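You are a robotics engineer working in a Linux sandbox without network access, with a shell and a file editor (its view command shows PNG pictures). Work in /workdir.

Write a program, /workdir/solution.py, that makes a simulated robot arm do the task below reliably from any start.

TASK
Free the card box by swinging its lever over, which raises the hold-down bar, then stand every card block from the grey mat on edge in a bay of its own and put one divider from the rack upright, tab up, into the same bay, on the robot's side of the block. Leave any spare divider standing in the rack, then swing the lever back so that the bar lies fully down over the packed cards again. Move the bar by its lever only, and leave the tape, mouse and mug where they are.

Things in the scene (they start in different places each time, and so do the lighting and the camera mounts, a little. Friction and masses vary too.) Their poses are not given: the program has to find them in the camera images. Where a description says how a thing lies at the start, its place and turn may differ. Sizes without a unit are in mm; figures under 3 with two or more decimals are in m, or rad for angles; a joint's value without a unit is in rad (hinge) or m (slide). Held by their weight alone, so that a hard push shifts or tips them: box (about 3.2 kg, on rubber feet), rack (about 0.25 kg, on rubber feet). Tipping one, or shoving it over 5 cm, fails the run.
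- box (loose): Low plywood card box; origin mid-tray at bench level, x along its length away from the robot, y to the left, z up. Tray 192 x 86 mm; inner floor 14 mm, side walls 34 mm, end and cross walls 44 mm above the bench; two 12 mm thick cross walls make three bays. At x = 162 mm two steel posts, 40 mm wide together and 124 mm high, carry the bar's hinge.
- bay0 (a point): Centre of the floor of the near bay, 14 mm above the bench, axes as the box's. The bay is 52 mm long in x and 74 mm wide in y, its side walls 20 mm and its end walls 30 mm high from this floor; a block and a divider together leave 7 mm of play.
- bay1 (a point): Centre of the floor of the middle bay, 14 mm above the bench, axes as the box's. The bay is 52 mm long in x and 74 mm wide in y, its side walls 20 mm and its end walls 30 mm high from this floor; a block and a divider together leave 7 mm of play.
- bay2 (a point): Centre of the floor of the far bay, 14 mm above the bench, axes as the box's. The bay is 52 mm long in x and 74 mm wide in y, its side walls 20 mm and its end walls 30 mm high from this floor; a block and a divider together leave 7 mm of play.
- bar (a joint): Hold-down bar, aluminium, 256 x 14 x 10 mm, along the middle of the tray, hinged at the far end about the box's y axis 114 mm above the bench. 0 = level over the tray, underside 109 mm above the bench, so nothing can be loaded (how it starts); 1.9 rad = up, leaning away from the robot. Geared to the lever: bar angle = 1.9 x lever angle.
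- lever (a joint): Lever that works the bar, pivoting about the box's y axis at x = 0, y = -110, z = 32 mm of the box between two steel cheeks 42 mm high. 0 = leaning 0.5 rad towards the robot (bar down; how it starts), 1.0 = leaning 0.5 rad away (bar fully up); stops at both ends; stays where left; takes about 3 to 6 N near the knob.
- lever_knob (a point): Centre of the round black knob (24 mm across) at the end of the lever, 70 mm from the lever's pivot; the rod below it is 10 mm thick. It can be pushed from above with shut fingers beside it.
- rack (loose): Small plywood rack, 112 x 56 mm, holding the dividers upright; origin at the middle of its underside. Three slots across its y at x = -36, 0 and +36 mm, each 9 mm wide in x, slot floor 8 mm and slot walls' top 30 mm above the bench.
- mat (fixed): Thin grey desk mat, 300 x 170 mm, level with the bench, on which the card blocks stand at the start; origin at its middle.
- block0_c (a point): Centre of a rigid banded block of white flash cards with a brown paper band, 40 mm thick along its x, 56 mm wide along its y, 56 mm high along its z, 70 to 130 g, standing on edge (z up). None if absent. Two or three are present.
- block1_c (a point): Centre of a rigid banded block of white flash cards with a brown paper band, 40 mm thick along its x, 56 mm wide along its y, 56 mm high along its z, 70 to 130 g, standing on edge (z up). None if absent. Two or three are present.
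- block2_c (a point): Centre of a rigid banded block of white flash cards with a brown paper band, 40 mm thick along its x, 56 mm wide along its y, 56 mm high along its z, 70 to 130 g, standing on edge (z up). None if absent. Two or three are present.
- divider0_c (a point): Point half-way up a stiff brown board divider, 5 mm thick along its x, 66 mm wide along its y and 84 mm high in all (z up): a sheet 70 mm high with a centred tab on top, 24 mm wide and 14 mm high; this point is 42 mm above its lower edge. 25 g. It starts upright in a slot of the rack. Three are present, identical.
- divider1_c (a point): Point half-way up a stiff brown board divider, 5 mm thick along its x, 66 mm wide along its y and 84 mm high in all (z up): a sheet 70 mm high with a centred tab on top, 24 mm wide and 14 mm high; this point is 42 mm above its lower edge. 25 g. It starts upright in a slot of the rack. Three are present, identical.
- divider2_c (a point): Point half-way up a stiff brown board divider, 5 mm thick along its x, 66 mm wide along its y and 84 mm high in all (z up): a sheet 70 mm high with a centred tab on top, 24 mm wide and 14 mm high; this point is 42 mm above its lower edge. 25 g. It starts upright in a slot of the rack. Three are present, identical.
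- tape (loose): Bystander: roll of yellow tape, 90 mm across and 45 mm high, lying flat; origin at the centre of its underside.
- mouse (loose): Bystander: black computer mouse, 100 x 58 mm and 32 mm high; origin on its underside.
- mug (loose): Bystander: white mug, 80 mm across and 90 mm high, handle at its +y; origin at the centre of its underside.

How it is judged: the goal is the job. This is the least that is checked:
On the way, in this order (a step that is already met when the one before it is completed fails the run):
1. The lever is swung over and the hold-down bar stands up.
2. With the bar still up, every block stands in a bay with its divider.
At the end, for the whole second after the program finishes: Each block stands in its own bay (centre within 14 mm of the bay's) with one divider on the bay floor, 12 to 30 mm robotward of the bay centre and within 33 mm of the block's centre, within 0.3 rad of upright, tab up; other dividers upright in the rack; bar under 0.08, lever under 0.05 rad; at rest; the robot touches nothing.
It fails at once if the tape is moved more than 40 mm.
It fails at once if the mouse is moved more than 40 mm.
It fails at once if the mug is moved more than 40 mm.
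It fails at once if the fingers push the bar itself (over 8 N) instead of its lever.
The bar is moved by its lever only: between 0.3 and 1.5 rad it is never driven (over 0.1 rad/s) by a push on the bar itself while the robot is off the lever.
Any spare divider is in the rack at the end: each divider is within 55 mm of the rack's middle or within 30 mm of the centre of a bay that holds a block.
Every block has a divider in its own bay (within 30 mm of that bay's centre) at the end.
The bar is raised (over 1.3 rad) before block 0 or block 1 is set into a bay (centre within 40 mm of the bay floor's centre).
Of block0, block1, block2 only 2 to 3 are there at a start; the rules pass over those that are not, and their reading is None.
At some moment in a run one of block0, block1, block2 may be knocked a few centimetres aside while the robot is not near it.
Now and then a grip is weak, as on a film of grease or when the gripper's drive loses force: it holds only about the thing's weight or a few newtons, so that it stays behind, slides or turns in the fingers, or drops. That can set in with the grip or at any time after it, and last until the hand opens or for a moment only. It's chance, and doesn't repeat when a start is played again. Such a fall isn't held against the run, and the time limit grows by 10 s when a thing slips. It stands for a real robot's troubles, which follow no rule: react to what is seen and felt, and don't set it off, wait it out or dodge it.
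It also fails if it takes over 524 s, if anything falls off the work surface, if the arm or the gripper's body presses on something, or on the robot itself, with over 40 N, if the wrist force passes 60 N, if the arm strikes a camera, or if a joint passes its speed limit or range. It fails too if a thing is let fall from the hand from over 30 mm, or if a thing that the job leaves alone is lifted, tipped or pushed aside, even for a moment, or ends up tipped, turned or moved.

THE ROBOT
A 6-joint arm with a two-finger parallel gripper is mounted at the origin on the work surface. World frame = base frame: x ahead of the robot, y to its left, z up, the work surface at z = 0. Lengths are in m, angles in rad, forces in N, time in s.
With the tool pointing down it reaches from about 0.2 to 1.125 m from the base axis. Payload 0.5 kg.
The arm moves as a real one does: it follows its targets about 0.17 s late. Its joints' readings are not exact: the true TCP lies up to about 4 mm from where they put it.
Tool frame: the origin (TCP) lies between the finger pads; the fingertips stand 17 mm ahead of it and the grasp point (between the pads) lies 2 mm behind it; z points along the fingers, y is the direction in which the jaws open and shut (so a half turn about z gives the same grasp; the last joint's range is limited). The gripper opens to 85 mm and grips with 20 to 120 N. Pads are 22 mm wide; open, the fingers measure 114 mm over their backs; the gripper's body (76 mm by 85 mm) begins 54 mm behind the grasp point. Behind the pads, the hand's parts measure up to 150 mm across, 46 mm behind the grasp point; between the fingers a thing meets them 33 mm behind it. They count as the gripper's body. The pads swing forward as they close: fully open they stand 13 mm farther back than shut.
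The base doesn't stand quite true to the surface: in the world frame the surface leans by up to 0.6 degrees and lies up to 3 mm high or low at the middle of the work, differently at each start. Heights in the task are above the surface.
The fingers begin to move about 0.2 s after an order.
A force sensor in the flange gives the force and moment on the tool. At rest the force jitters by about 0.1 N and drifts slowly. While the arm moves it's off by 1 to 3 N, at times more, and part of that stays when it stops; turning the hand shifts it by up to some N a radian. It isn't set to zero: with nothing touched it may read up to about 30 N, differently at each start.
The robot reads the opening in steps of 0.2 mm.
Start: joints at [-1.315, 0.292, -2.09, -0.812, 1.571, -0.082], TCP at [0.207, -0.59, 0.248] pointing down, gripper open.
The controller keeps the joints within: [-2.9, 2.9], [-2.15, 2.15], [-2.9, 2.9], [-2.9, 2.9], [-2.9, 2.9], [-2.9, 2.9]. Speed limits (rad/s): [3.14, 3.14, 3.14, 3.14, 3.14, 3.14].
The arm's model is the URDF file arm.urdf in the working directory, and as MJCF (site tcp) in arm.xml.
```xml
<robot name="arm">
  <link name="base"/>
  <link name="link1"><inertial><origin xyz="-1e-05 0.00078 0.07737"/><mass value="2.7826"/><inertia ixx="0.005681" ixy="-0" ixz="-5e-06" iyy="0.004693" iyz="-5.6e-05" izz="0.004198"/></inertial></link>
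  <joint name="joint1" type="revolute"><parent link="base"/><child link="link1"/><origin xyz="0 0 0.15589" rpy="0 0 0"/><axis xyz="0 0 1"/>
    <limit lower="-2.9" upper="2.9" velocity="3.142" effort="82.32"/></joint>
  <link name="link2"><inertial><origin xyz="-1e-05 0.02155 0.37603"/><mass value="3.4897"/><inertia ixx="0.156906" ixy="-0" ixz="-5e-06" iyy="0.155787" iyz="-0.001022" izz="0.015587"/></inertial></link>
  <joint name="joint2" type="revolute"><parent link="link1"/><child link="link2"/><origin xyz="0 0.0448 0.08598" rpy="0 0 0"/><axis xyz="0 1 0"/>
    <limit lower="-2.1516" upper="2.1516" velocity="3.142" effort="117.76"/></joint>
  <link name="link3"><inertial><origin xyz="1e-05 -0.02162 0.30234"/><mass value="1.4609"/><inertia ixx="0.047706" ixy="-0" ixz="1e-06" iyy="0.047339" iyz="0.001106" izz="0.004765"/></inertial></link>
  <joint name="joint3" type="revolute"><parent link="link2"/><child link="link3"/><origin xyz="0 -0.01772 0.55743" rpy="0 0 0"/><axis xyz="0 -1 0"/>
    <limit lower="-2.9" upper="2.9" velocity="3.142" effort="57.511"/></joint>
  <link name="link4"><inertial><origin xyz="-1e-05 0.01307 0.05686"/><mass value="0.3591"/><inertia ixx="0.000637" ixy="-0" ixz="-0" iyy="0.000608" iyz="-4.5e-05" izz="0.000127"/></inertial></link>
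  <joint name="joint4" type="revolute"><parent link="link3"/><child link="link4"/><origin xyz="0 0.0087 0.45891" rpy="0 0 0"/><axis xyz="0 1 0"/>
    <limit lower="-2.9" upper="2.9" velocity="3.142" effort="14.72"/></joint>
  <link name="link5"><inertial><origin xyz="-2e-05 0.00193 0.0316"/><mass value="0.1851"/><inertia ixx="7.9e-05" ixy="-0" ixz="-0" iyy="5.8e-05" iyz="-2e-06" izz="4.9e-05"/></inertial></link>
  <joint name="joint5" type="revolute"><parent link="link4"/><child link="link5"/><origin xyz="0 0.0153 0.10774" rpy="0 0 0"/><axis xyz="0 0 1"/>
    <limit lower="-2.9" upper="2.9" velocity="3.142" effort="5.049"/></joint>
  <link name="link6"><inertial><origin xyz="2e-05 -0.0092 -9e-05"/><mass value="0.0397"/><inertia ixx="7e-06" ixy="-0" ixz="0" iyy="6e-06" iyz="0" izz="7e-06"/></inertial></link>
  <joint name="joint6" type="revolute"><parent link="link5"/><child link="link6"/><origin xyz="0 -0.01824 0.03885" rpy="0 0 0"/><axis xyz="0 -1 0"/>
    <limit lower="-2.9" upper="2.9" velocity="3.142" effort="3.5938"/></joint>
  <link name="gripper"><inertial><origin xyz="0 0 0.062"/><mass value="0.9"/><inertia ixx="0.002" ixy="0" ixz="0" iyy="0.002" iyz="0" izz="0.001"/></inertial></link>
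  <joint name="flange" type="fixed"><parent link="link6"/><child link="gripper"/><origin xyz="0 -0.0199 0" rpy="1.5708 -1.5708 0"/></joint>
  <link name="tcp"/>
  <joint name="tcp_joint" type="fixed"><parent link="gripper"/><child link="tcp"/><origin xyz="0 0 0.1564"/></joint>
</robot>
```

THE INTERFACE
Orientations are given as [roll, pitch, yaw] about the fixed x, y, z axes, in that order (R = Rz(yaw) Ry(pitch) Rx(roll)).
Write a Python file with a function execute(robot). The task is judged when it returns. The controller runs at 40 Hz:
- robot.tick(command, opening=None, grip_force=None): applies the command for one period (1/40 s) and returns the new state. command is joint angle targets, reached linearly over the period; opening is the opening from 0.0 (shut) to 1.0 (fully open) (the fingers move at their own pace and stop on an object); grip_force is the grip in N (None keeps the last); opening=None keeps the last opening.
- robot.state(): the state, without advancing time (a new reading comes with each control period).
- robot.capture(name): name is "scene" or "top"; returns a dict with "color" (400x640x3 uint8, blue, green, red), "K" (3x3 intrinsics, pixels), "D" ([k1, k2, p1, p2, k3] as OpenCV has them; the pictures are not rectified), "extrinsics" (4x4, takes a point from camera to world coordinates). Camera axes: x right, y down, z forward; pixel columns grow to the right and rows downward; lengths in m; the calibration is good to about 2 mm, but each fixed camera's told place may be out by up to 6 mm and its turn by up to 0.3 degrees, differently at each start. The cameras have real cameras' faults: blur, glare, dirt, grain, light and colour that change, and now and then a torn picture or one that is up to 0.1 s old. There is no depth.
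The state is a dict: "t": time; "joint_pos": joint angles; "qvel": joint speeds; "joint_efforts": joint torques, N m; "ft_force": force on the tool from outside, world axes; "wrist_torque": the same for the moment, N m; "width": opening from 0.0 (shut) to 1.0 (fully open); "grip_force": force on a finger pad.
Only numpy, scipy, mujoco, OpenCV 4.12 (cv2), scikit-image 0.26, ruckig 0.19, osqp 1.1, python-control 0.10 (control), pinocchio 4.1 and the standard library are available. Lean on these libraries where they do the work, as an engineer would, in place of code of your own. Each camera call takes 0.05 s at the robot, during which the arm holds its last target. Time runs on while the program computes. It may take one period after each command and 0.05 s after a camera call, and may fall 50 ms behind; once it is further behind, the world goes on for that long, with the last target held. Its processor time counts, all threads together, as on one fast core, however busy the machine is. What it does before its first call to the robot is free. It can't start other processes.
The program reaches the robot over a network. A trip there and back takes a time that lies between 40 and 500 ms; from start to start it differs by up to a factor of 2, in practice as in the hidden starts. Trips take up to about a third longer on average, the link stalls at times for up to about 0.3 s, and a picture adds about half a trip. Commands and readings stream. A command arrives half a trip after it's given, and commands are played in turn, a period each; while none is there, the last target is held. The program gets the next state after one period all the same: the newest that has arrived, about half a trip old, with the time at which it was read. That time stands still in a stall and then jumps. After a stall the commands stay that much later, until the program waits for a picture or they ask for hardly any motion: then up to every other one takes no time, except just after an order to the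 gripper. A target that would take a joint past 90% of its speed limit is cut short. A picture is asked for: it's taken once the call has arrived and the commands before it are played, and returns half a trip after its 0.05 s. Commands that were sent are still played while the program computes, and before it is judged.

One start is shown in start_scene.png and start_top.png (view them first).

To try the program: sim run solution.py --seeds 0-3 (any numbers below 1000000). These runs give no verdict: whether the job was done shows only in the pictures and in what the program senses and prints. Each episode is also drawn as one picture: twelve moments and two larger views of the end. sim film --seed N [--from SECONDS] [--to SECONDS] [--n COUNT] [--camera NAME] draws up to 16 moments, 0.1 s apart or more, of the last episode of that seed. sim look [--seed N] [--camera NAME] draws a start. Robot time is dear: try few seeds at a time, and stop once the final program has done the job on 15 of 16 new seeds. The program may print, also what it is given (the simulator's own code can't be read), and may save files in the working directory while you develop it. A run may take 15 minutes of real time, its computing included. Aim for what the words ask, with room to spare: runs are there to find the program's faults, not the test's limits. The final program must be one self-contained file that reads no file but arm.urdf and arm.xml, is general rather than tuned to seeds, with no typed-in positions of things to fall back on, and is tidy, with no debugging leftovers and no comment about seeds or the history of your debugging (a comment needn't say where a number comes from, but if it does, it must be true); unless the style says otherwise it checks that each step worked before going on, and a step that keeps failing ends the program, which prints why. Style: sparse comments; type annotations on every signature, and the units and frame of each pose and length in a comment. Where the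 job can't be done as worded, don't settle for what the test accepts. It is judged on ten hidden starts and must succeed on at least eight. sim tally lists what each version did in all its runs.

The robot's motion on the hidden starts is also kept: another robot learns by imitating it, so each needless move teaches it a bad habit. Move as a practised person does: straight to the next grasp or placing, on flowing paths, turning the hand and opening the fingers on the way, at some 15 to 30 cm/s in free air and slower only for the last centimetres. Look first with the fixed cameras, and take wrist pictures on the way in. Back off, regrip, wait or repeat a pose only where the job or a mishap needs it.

View /workdir/start_scene.png

View /workdir/start_top.png

```bash
cd /workdir; ls -la; cat arm.xml; sim --help; nproc; python -V
```

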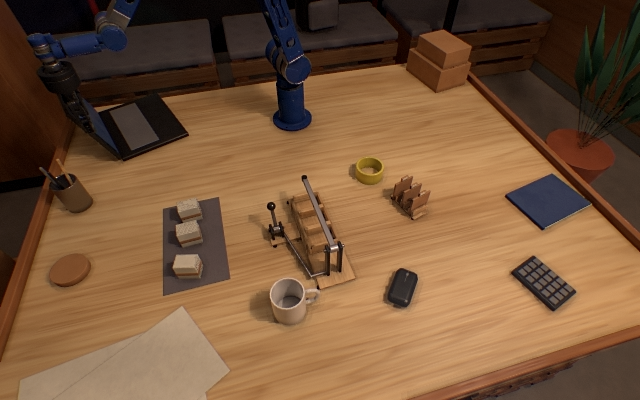

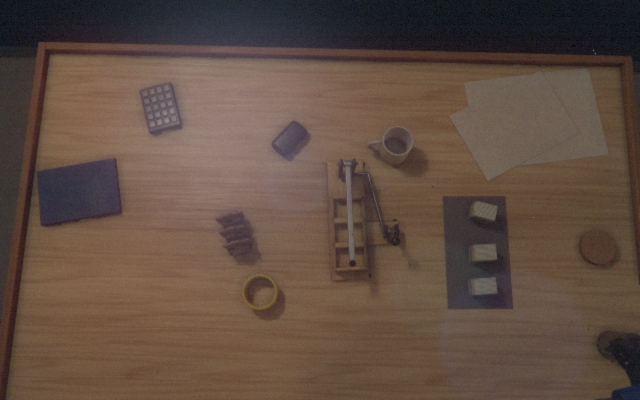

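```text
total 700
drwxr-xr-x  3 agent agent   4096 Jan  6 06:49 .
drwxr-xr-x 23 root  root    4096 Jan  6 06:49 ..
-rw-r--r--  1 agent agent   3021 Jan  1  1970 arm.urdf
-rw-r--r--  1 agent agent   2062 Jan  1  1970 arm.xml
drwxr-xr-x  2 agent agent   4096 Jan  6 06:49 pics
-rw-r--r--  1 agent agent 343188 Jan  1  1970 start_scene.png
-rw-r--r--  1 agent agent 350602 Jan  1  1970 start_top.png
<mujoco model="arm">
  <compiler angle="radian" eulerseq="XYZ"/>
  <worldbody>
    <body name="link1" pos="0 0 0.15589" euler="0 0 0">
      <joint name="joint1" axis="0 0 1" range="-2.9 2.9" armature="1.77"/>
      <inertial pos="-1e-05 0.00078 0.07737" mass="2.7826" fullinertia="0.005681 0.004693 0.004198 -0 -5e-06 -5.6e-05"/>
      <body name="link2" pos="0 0.0448 0.08598" euler="0 0 0">
        <joint name="joint2" axis="0 1 0" range="-2.1516 2.1516" armature="2.73"/>
        <inertial pos="-1e-05 0.02155 0.37603" mass="3.4897" fullinertia="0.156906 0.155787 0.015587 -0 -5e-06 -0.001022"/>
        <body name="link3" pos="0 -0.01772 0.55743" euler="0 0 0">
          <joint name="joint3" axis="0 -1 0" range="-2.9 2.9" armature="0.894"/>
          <inertial pos="1e-05 -0.02162 0.30234" mass="1.4609" fullinertia="0.047706 0.047339 0.004765 -0 1e-06 0.001106"/>
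          <body name="link4" pos="0 0.0087 0.45891" euler="0 0 0">
            <joint name="joint4" axis="0 1 0" range="-2.9 2.9" armature="0.143"/>
            <inertial pos="-1e-05 0.01307 0.05686" mass="0.3591" fullinertia="0.000637 0.000608 0.000127 -0 -0 -4.5e-05"/>
            <body name="link5" pos="0 0.0153 0.10774" euler="0 0 0">
              <joint name="joint5" axis="0 0 1" range="-2.9 2.9" armature="0.0129"/>
              <inertial pos="-2e-05 0.00193 0.0316" mass="0.1851" fullinertia="7.9e-05 5.8e-05 4.9e-05 -0 -0 -2e-06"/>
              <body name="link6" pos="0 -0.01824 0.03885" euler="0 0 0">
                <joint name="joint6" axis="0 -1 0" range="-2.9 2.9" armature="0.00587"/>
                <inertial pos="2e-05 -0.0092 -9e-05" mass="0.0397" fullinertia="7e-06 6e-06 7e-06 -0 0 0"/>
                <body name="gripper" pos="0 -0.0199 0" euler="1.5708 -1.5708 0">
                  <inertial pos="0 0 0.062" mass="0.9" diaginertia="0.002 0.002 0.001"/>
                  <site name="tcp" pos="0 0 0.1564"/>
                </body>
              </body>
            </body>
          </body>
        </body>
      </body>
    </body>
  </worldbody>
</mujoco>usage: sim [-h] {run,look,film,tally} ...

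positional arguments:
  {run,look,film,tally}

options:
  -h, --help            show this help message and exit
4
Python 3.13.15
```

```bash
cd /workdir; sim run --help; sim look --help; sim film --help; sim tally --help; sim tally; ls pics; python -c "
import cv2
for n,(x0,y0,x1,y1) in dict(scene=(150,140,450,330),top=(200,130,530,320)).items():
    im=cv2.imread(f'start_{n}.png')[y0:y1,x0:x1]
    cv2.imwrite(f'/tmp/z_{n}.png',cv2.resize(im,None,fx=5,fy=5,interpolation=cv2.INTER_CUBIC))
"
```

View /tmp/z_scene.png

View /tmp/z_top.png

```text
usage: sim run [-h] [--seeds SEEDS] [--film] program

positional arguments:
  program

options:
  -h, --help     show this help message and exit
  --seeds SEEDS
  --film
usage: sim look [-h] [--seed SEED] [--camera CAMERA]

options:
  -h, --help       show this help message and exit
  --seed SEED
  --camera CAMERA
usage: sim film [-h] [--seed SEED] [--from START] [--to STOP] [--n N]
                [--camera CAMERA]

options:
  -h, --help       show this help message and exit
  --seed SEED
  --from START
  --to STOP
  --n N
  --camera CAMERA
usage: sim tally [-h] [program]

positional arguments:
  program

options:
  -h, --help  show this help message and exit
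no runs yet
```

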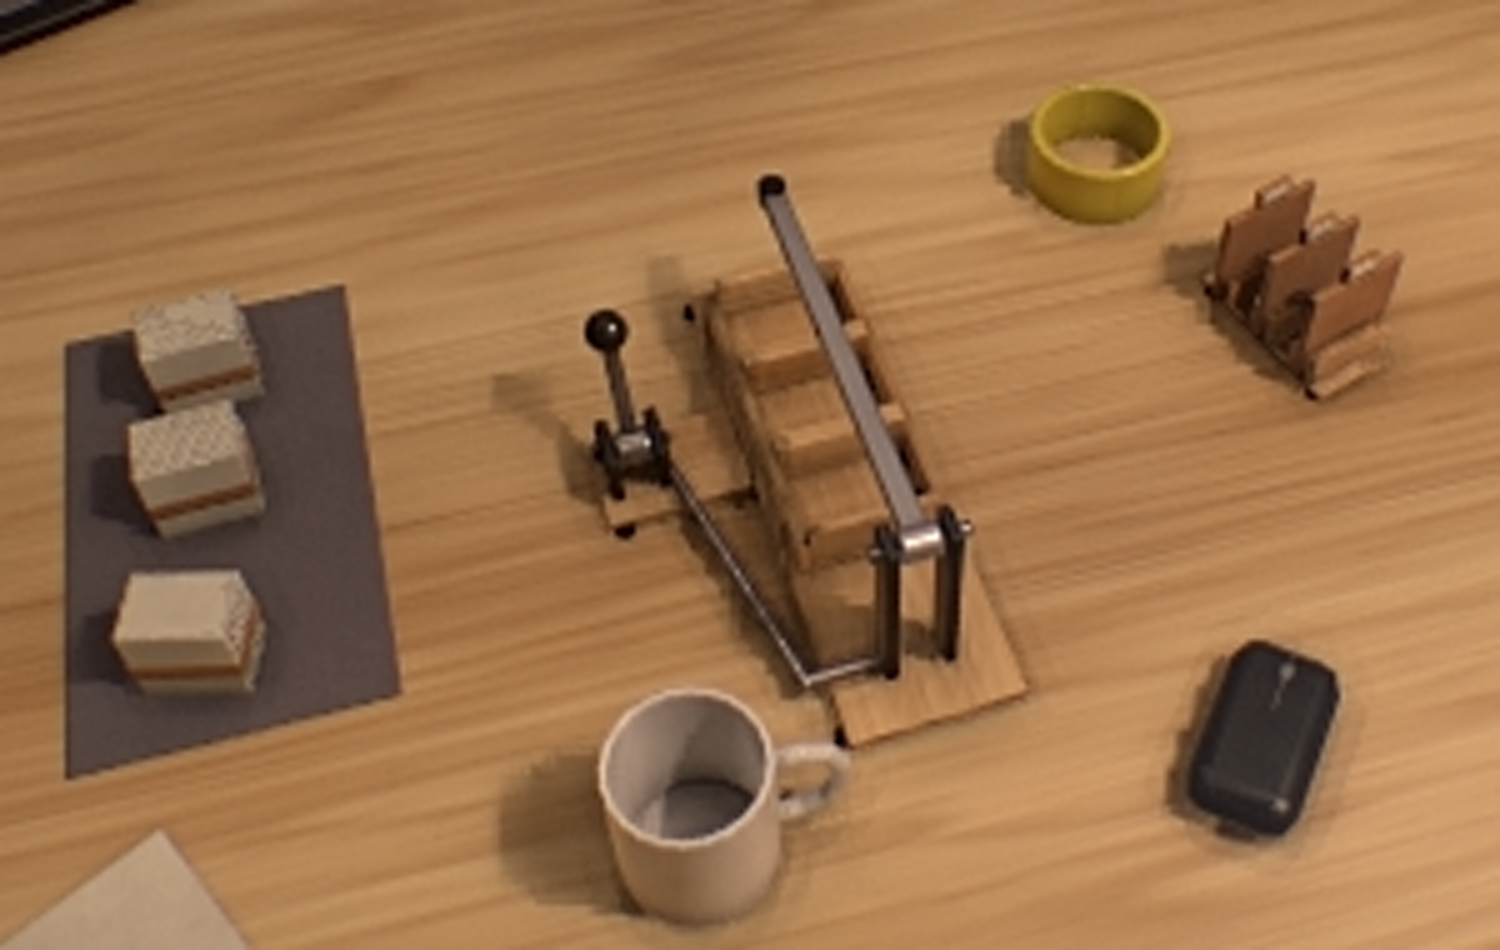

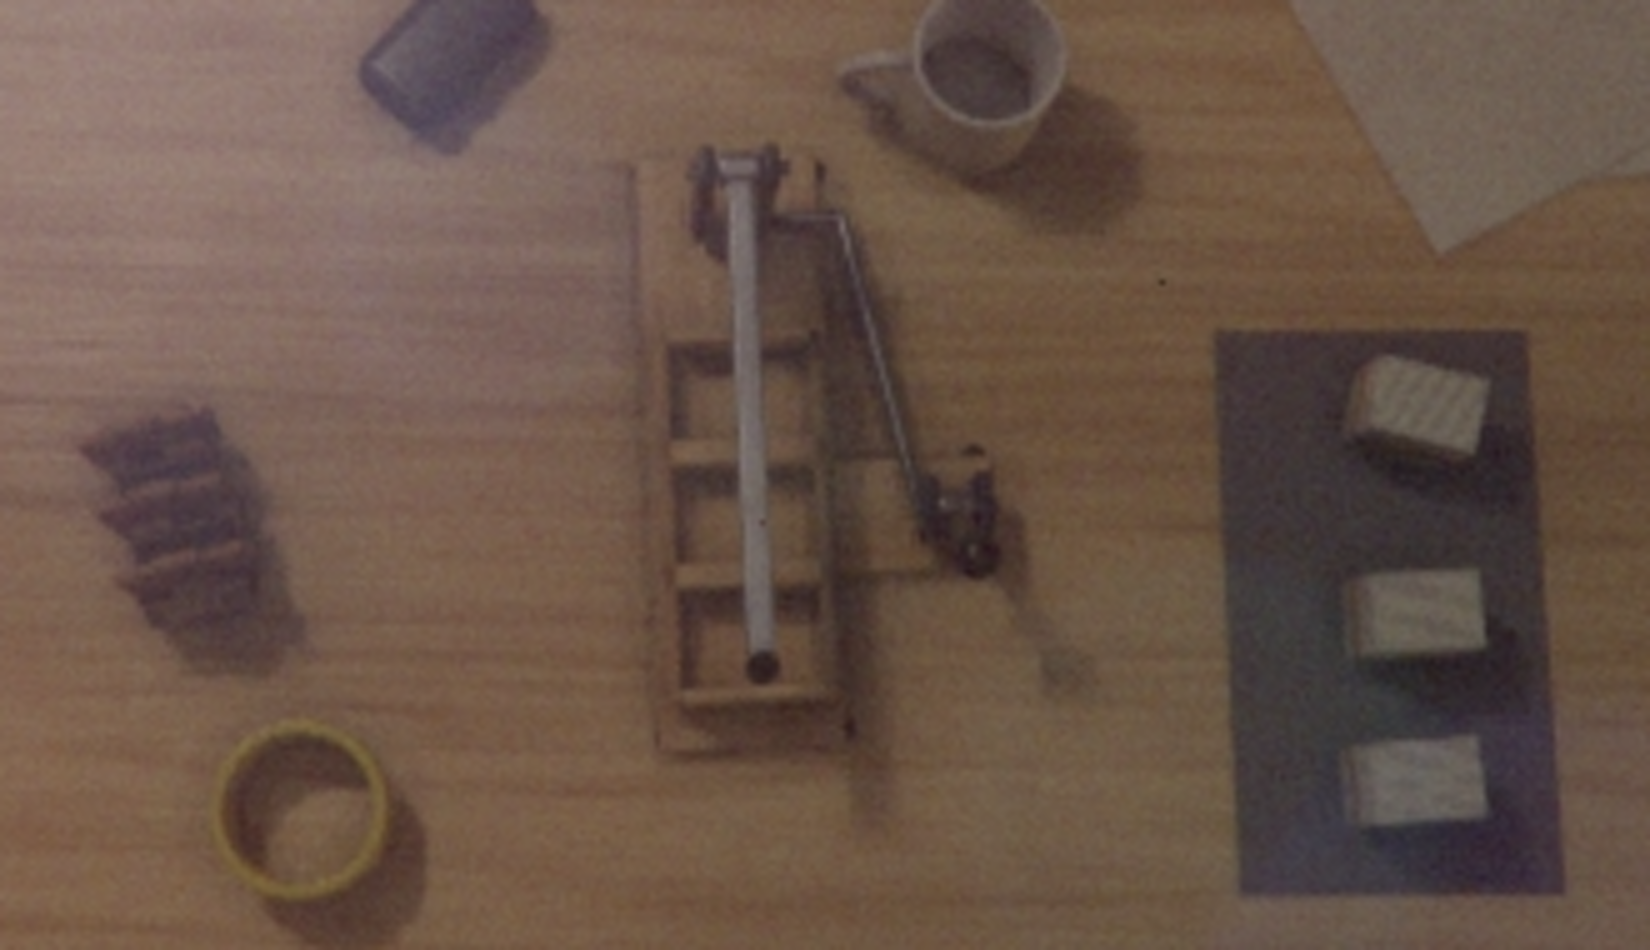

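```bash
cd /workdir; for s in 0 1 2 3 4 5; do sim look --seed $s; done; ls -la pics; sim look --seed 0 --camera xx
```

```text
picture: /workdir/pics/look_1.png
picture: /workdir/pics/look_2.png
picture: /workdir/pics/look_3.png
picture: /workdir/pics/look_4.png
picture: /workdir/pics/look_5.png
picture: /workdir/pics/look_6.png
total 2320
drwxr-xr-x 2 agent agent   4096 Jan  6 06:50 .
drwxr-xr-x 3 agent agent   4096 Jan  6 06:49 ..
-rw-r--r-- 1 agent agent 477536 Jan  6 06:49 look_1.png
-rw-r--r-- 1 agent agent 349088 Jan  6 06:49 look_2.png
-rw-r--r-- 1 agent agent 337794 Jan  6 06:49 look_3.png
-rw-r--r-- 1 agent agent 344324 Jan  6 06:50 look_4.png
-rw-r--r-- 1 agent agent 352406 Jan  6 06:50 look_5.png
-rw-r--r-- 1 agent agent 488628 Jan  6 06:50 look_6.png
refused: cameras: scene, top
```

```bash
cd /workdir; for s in 0 1 2 3 4 5; do sim look --seed $s --camera top; done; python -c "
import cv2,numpy as np
ims=[cv2.imread(f'pics/look_{i}.png') for i in range(1,13)]
print([i.shape for i in ims])
cv2.imwrite('/tmp/m.png',np.vstack([np.hstack(ims[i:i+3]) for i in (0,3,6,9)]))
"
```

View /tmp/m.png

```text
picture: /workdir/pics/look_8.png
picture: /workdir/pics/look_9.png
picture: /workdir/pics/look_10.png
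picture: /workdir/pics/look_11.png
picture: /workdir/pics/look_12.png
picture: /workdir/pics/look_13.png
[ WARN:0@0.105] global loadsave.cpp:275 findDecoder imread_('pics/look_7.png'): can't open/read file: check file path/integrity
Traceback (most recent call last):
  File "<string>", line 4, in <module>
    print([i.shape for i in ims])
           ^^^^^^^
AttributeError: 'NoneType' object has no attribute 'shape'
```

```text
The path /tmp/m.png does not exist. Please provide a valid path.
```

```bash
cd /workdir; python -c "
import cv2,numpy as np
ims=[cv2.imread(f'pics/look_{i}.png') for i in [1,2,3,4,5,6,8,9,10,11,12,13]]
print([i.shape for i in ims])
cv2.imwrite('/tmp/m.png',np.vstack([np.hstack(ims[i:i+3]) for i in (0,3,6,9)]))
"
```

View /tmp/m.png

```text
[(400, 640, 3), (400, 640, 3), (400, 640, 3), (400, 640, 3), (400, 640, 3), (400, 640, 3), (400, 640, 3), (400, 640, 3), (400, 640, 3), (400, 640, 3), (400, 640, 3), (400, 640, 3)]
```

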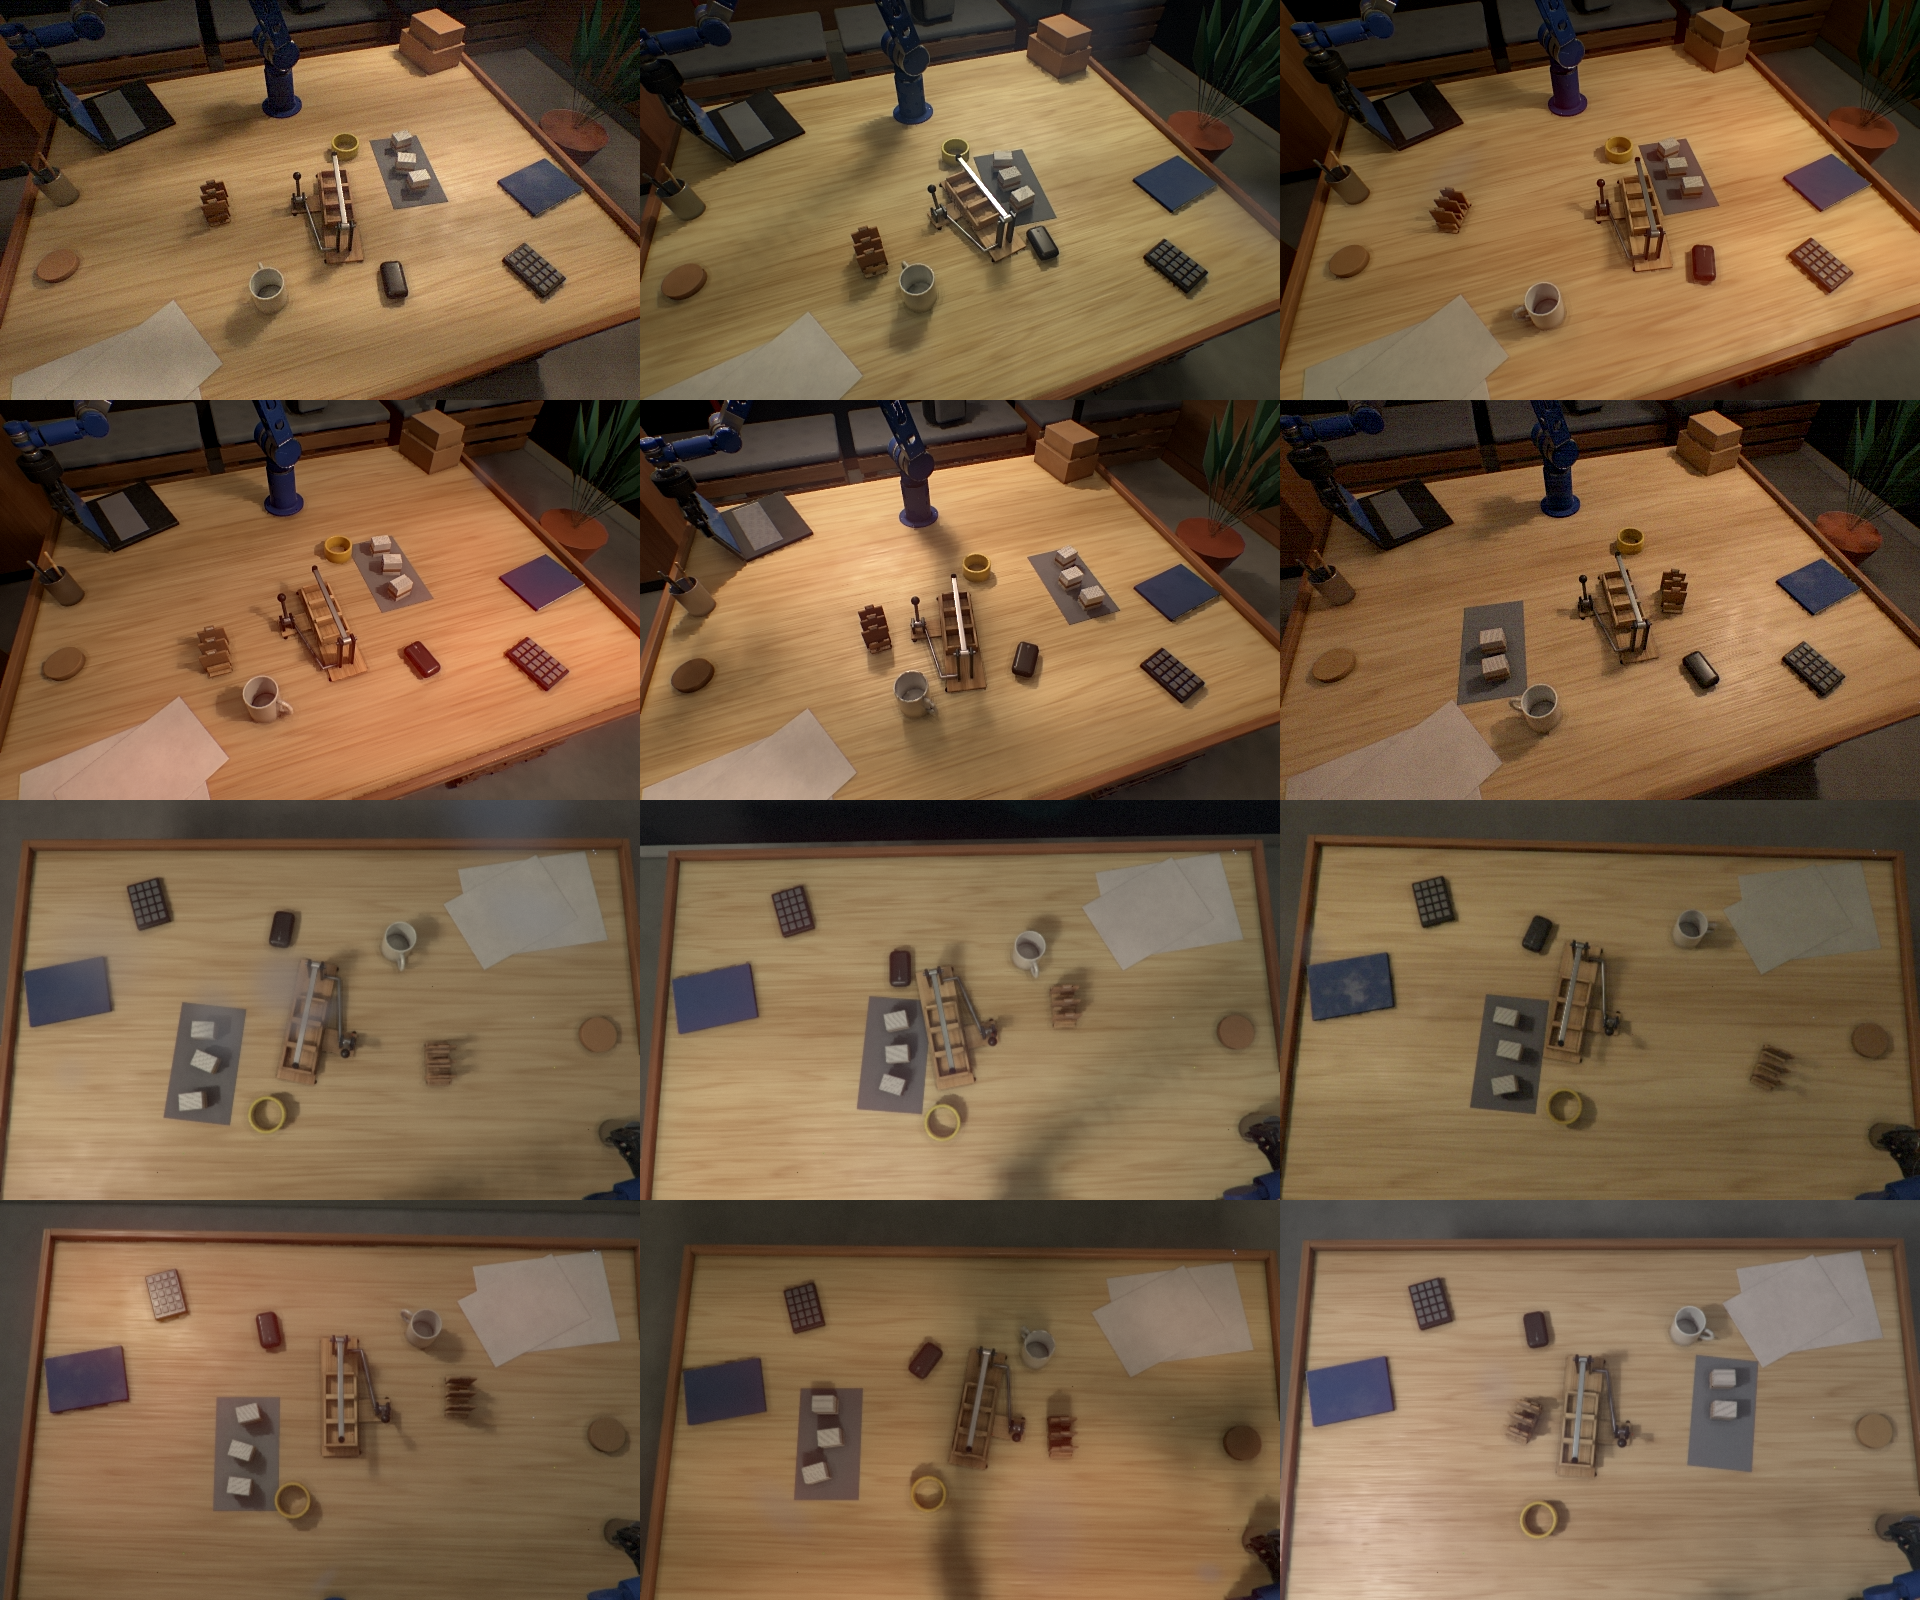

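```bash
mkdir -p /workdir/dev/data; cd /workdir; cat > dev/grab.py <<'E'
import numpy as np, pickle, hashlib, time
def execute(robot):
    s=robot.state(); q=np.array(s['joint_pos']); ts=[s['t']]
    out={'scene':[],'top':[],'state':s}
    for i in range(3):
        for n in ('scene','top'):
            out[n].append(robot.capture(n)); ts.append(robot.state()['t'])
    h=hashlib.md5(np.array(out['top'][0]['extrinsics']).tobytes()).hexdigest()[:6]
    pickle.dump(out,open(f'dev/data/g_{h}.pkl','wb'))
    print('id',h,np.round(ts,3))
    np.set_printoptions(precision=4,suppress=True)
    print(s)
    for n in ('scene','top'):
        c=out[n][0]; print(c.keys(),np.array(c['K']).ravel(),c['D'],np.array(c['extrinsics'])[:3].ravel())
E
time sim run dev/grab.py --seeds 0-1; ls dev/data pics
```

```text
seed 0: ran (4.99 s)
  peaks (forces smoothed over 0.04 s; joint_speed as a share of its limit): {'wrist_N': 0.15, 'joint_speed': 0.0}
  printed:
    id a3eff1 [0.    0.417 1.008 1.683 2.233 2.892 3.5  ]
    {'t': 0.0, 'joint_pos': array([-1.3148,  0.2927, -2.0916, -0.8111,  1.5708, -0.0818]), 'qvel': array([ 0.0008, -0.0001, -0.0024, -0.0008, -0.0017,  0.0002]), 'joint_efforts': array([ -0.0317, -17.4083,  13.3824,  -1.766 ,  -0.0017,   0.0019]), 'ft_force': array([  5.2663,   9.5186, -15.9053]), 'wrist_torque': array([ 0.3156, -0.027 ,  0.0889]), 'grip_force': 0.0, 'width': 1.0}
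    dict_keys(['color', 'K', 'D', 'extrinsics']) [359.5      0.     327.5389   0.     359.1111 200.       0.       0.
       1.    ] [-0.0546  0.0641  0.0003 -0.     -0.0207] [ 0.288   0.7514 -0.5937  1.1173  0.9576 -0.2198  0.1865 -0.1628  0.0096
     -0.6222 -0.7828  0.8488]
    dict_keys(['color', 'K', 'D', 'extrinsics']) [507.7778   0.     325.9444   0.     507.7778 210.8333   0.       0.
       1.    ] [-0.0038  0.      0.      0.      0.    ] [-0.0073 -0.9859  0.1672  0.3479 -1.      0.0079  0.0028 -0.0007 -0.0041
     -0.1672 -0.9859  1.3161]
seed 1: ran (4.66 s)
  peaks (forces smoothed over 0.04 s; joint_speed as a share of its limit): {'wrist_N': 0.16, 'joint_speed': 0.0}
  printed:
    id d3c90a [0.    0.367 0.958 1.5   2.092 2.642 3.158]
    {'t': 0.0, 'joint_pos': array([-1.3148,  0.2927, -2.0917, -0.8111,  1.5708, -0.0818]), 'qvel': array([-0.0005,  0.0008, -0.0025,  0.0006,  0.0015,  0.0016]), 'joint_efforts': array([  0.1477, -17.4847,  13.3319,  -1.7621,   0.0112,   0.0044]), 'ft_force': array([ 1.2508, -9.5044, -4.113 ]), 'wrist_torque': array([0.0251, 0.0005, 0.015 ]), 'grip_force': 0.0, 'width': 1.0}
    dict_keys(['color', 'K', 'D', 'extrinsics']) [359.5      0.     327.5389   0.     359.1111 200.       0.       0.
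       1.    ] [-0.0546  0.0641  0.0003 -0.     -0.0207] [ 0.3298  0.7176 -0.6134  1.1271  0.944  -0.2492  0.2161 -0.1813  0.0022
     -0.6503 -0.7597  0.8056]
    dict_keys(['color', 'K', 'D', 'extrinsics']) [507.7778   0.     325.9444   0.     507.7778 210.8333   0.       0.
       1.    ] [-0.0038  0.      0.      0.      0.    ] [-0.0202 -0.9859  0.166   0.3404 -0.9998  0.0204 -0.0007  0.0176 -0.0027
     -0.166  -0.9861  1.3368]
2 run
dev/data:
g_a3eff1.pkl
g_d3c90a.pkl

pics:
look_1.png
look_10.png
look_11.png
look_12.png
look_13.png
look_2.png
look_3.png
look_4.png
look_5.png
look_6.png
look_8.png
look_9.png

real	0m18.860s
user	0m0.046s
sys	0m0.015s
```

```bash
cd /workdir; sed -i 's/range(3)/range(2)/; /print(s)/,$d' dev/grab.py; time sim run dev/grab.py --seeds 2-15 | grep -E "seed|id " | tee dev/ids.txt
```

```text
seed 2: ran (4.63 s)
    id 80a266 [0.    0.558 1.367 2.142 3.   ]
seed 3: ran (4.79 s)
    id 64f0b4 [0.    0.592 1.542 2.375 3.25 ]
seed 4: ran (4.84 s)
    id abe90d [0.    0.617 1.458 2.267 3.242]
seed 5: ran (4.75 s)
    id 77e2c5 [0.    0.6   1.467 2.283 3.15 ]
seed 6: ran (4.63 s)
    id 1e701c [0.    0.55  1.425 2.233 3.058]
seed 7: ran (4.22 s)
    id 4ee445 [0.    0.533 1.275 2.    2.7  ]
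seed 8: ran (3.68 s)
    id 74ce38 [0.    0.442 1.067 1.583 2.192]
seed 9: ran (4.77 s)
    id 299822 [0.    0.658 1.508 2.308 3.133]
seed 10: ran (4.14 s)
    id e1a287 [0.    0.458 1.233 1.875 2.642]
seed 11: ran (3.54 s)
    id ac7335 [0.    0.408 0.983 1.525 2.042]
seed 12: ran (4.87 s)
    id 58f4c5 [0.    0.533 1.425 2.408 3.3  ]
seed 13: ran (3.6 s)
    id 8262b4 [0.    0.383 0.958 1.567 2.142]
seed 14: ran (4.78 s)
    id 12835f [0.    0.592 1.533 2.367 3.225]
seed 15: ran (3.88 s)
    id ebbf60 [0.    0.433 1.158 1.775 2.4  ]

real	1m7.046s
user	0m0.059s
sys	0m0.004s
```

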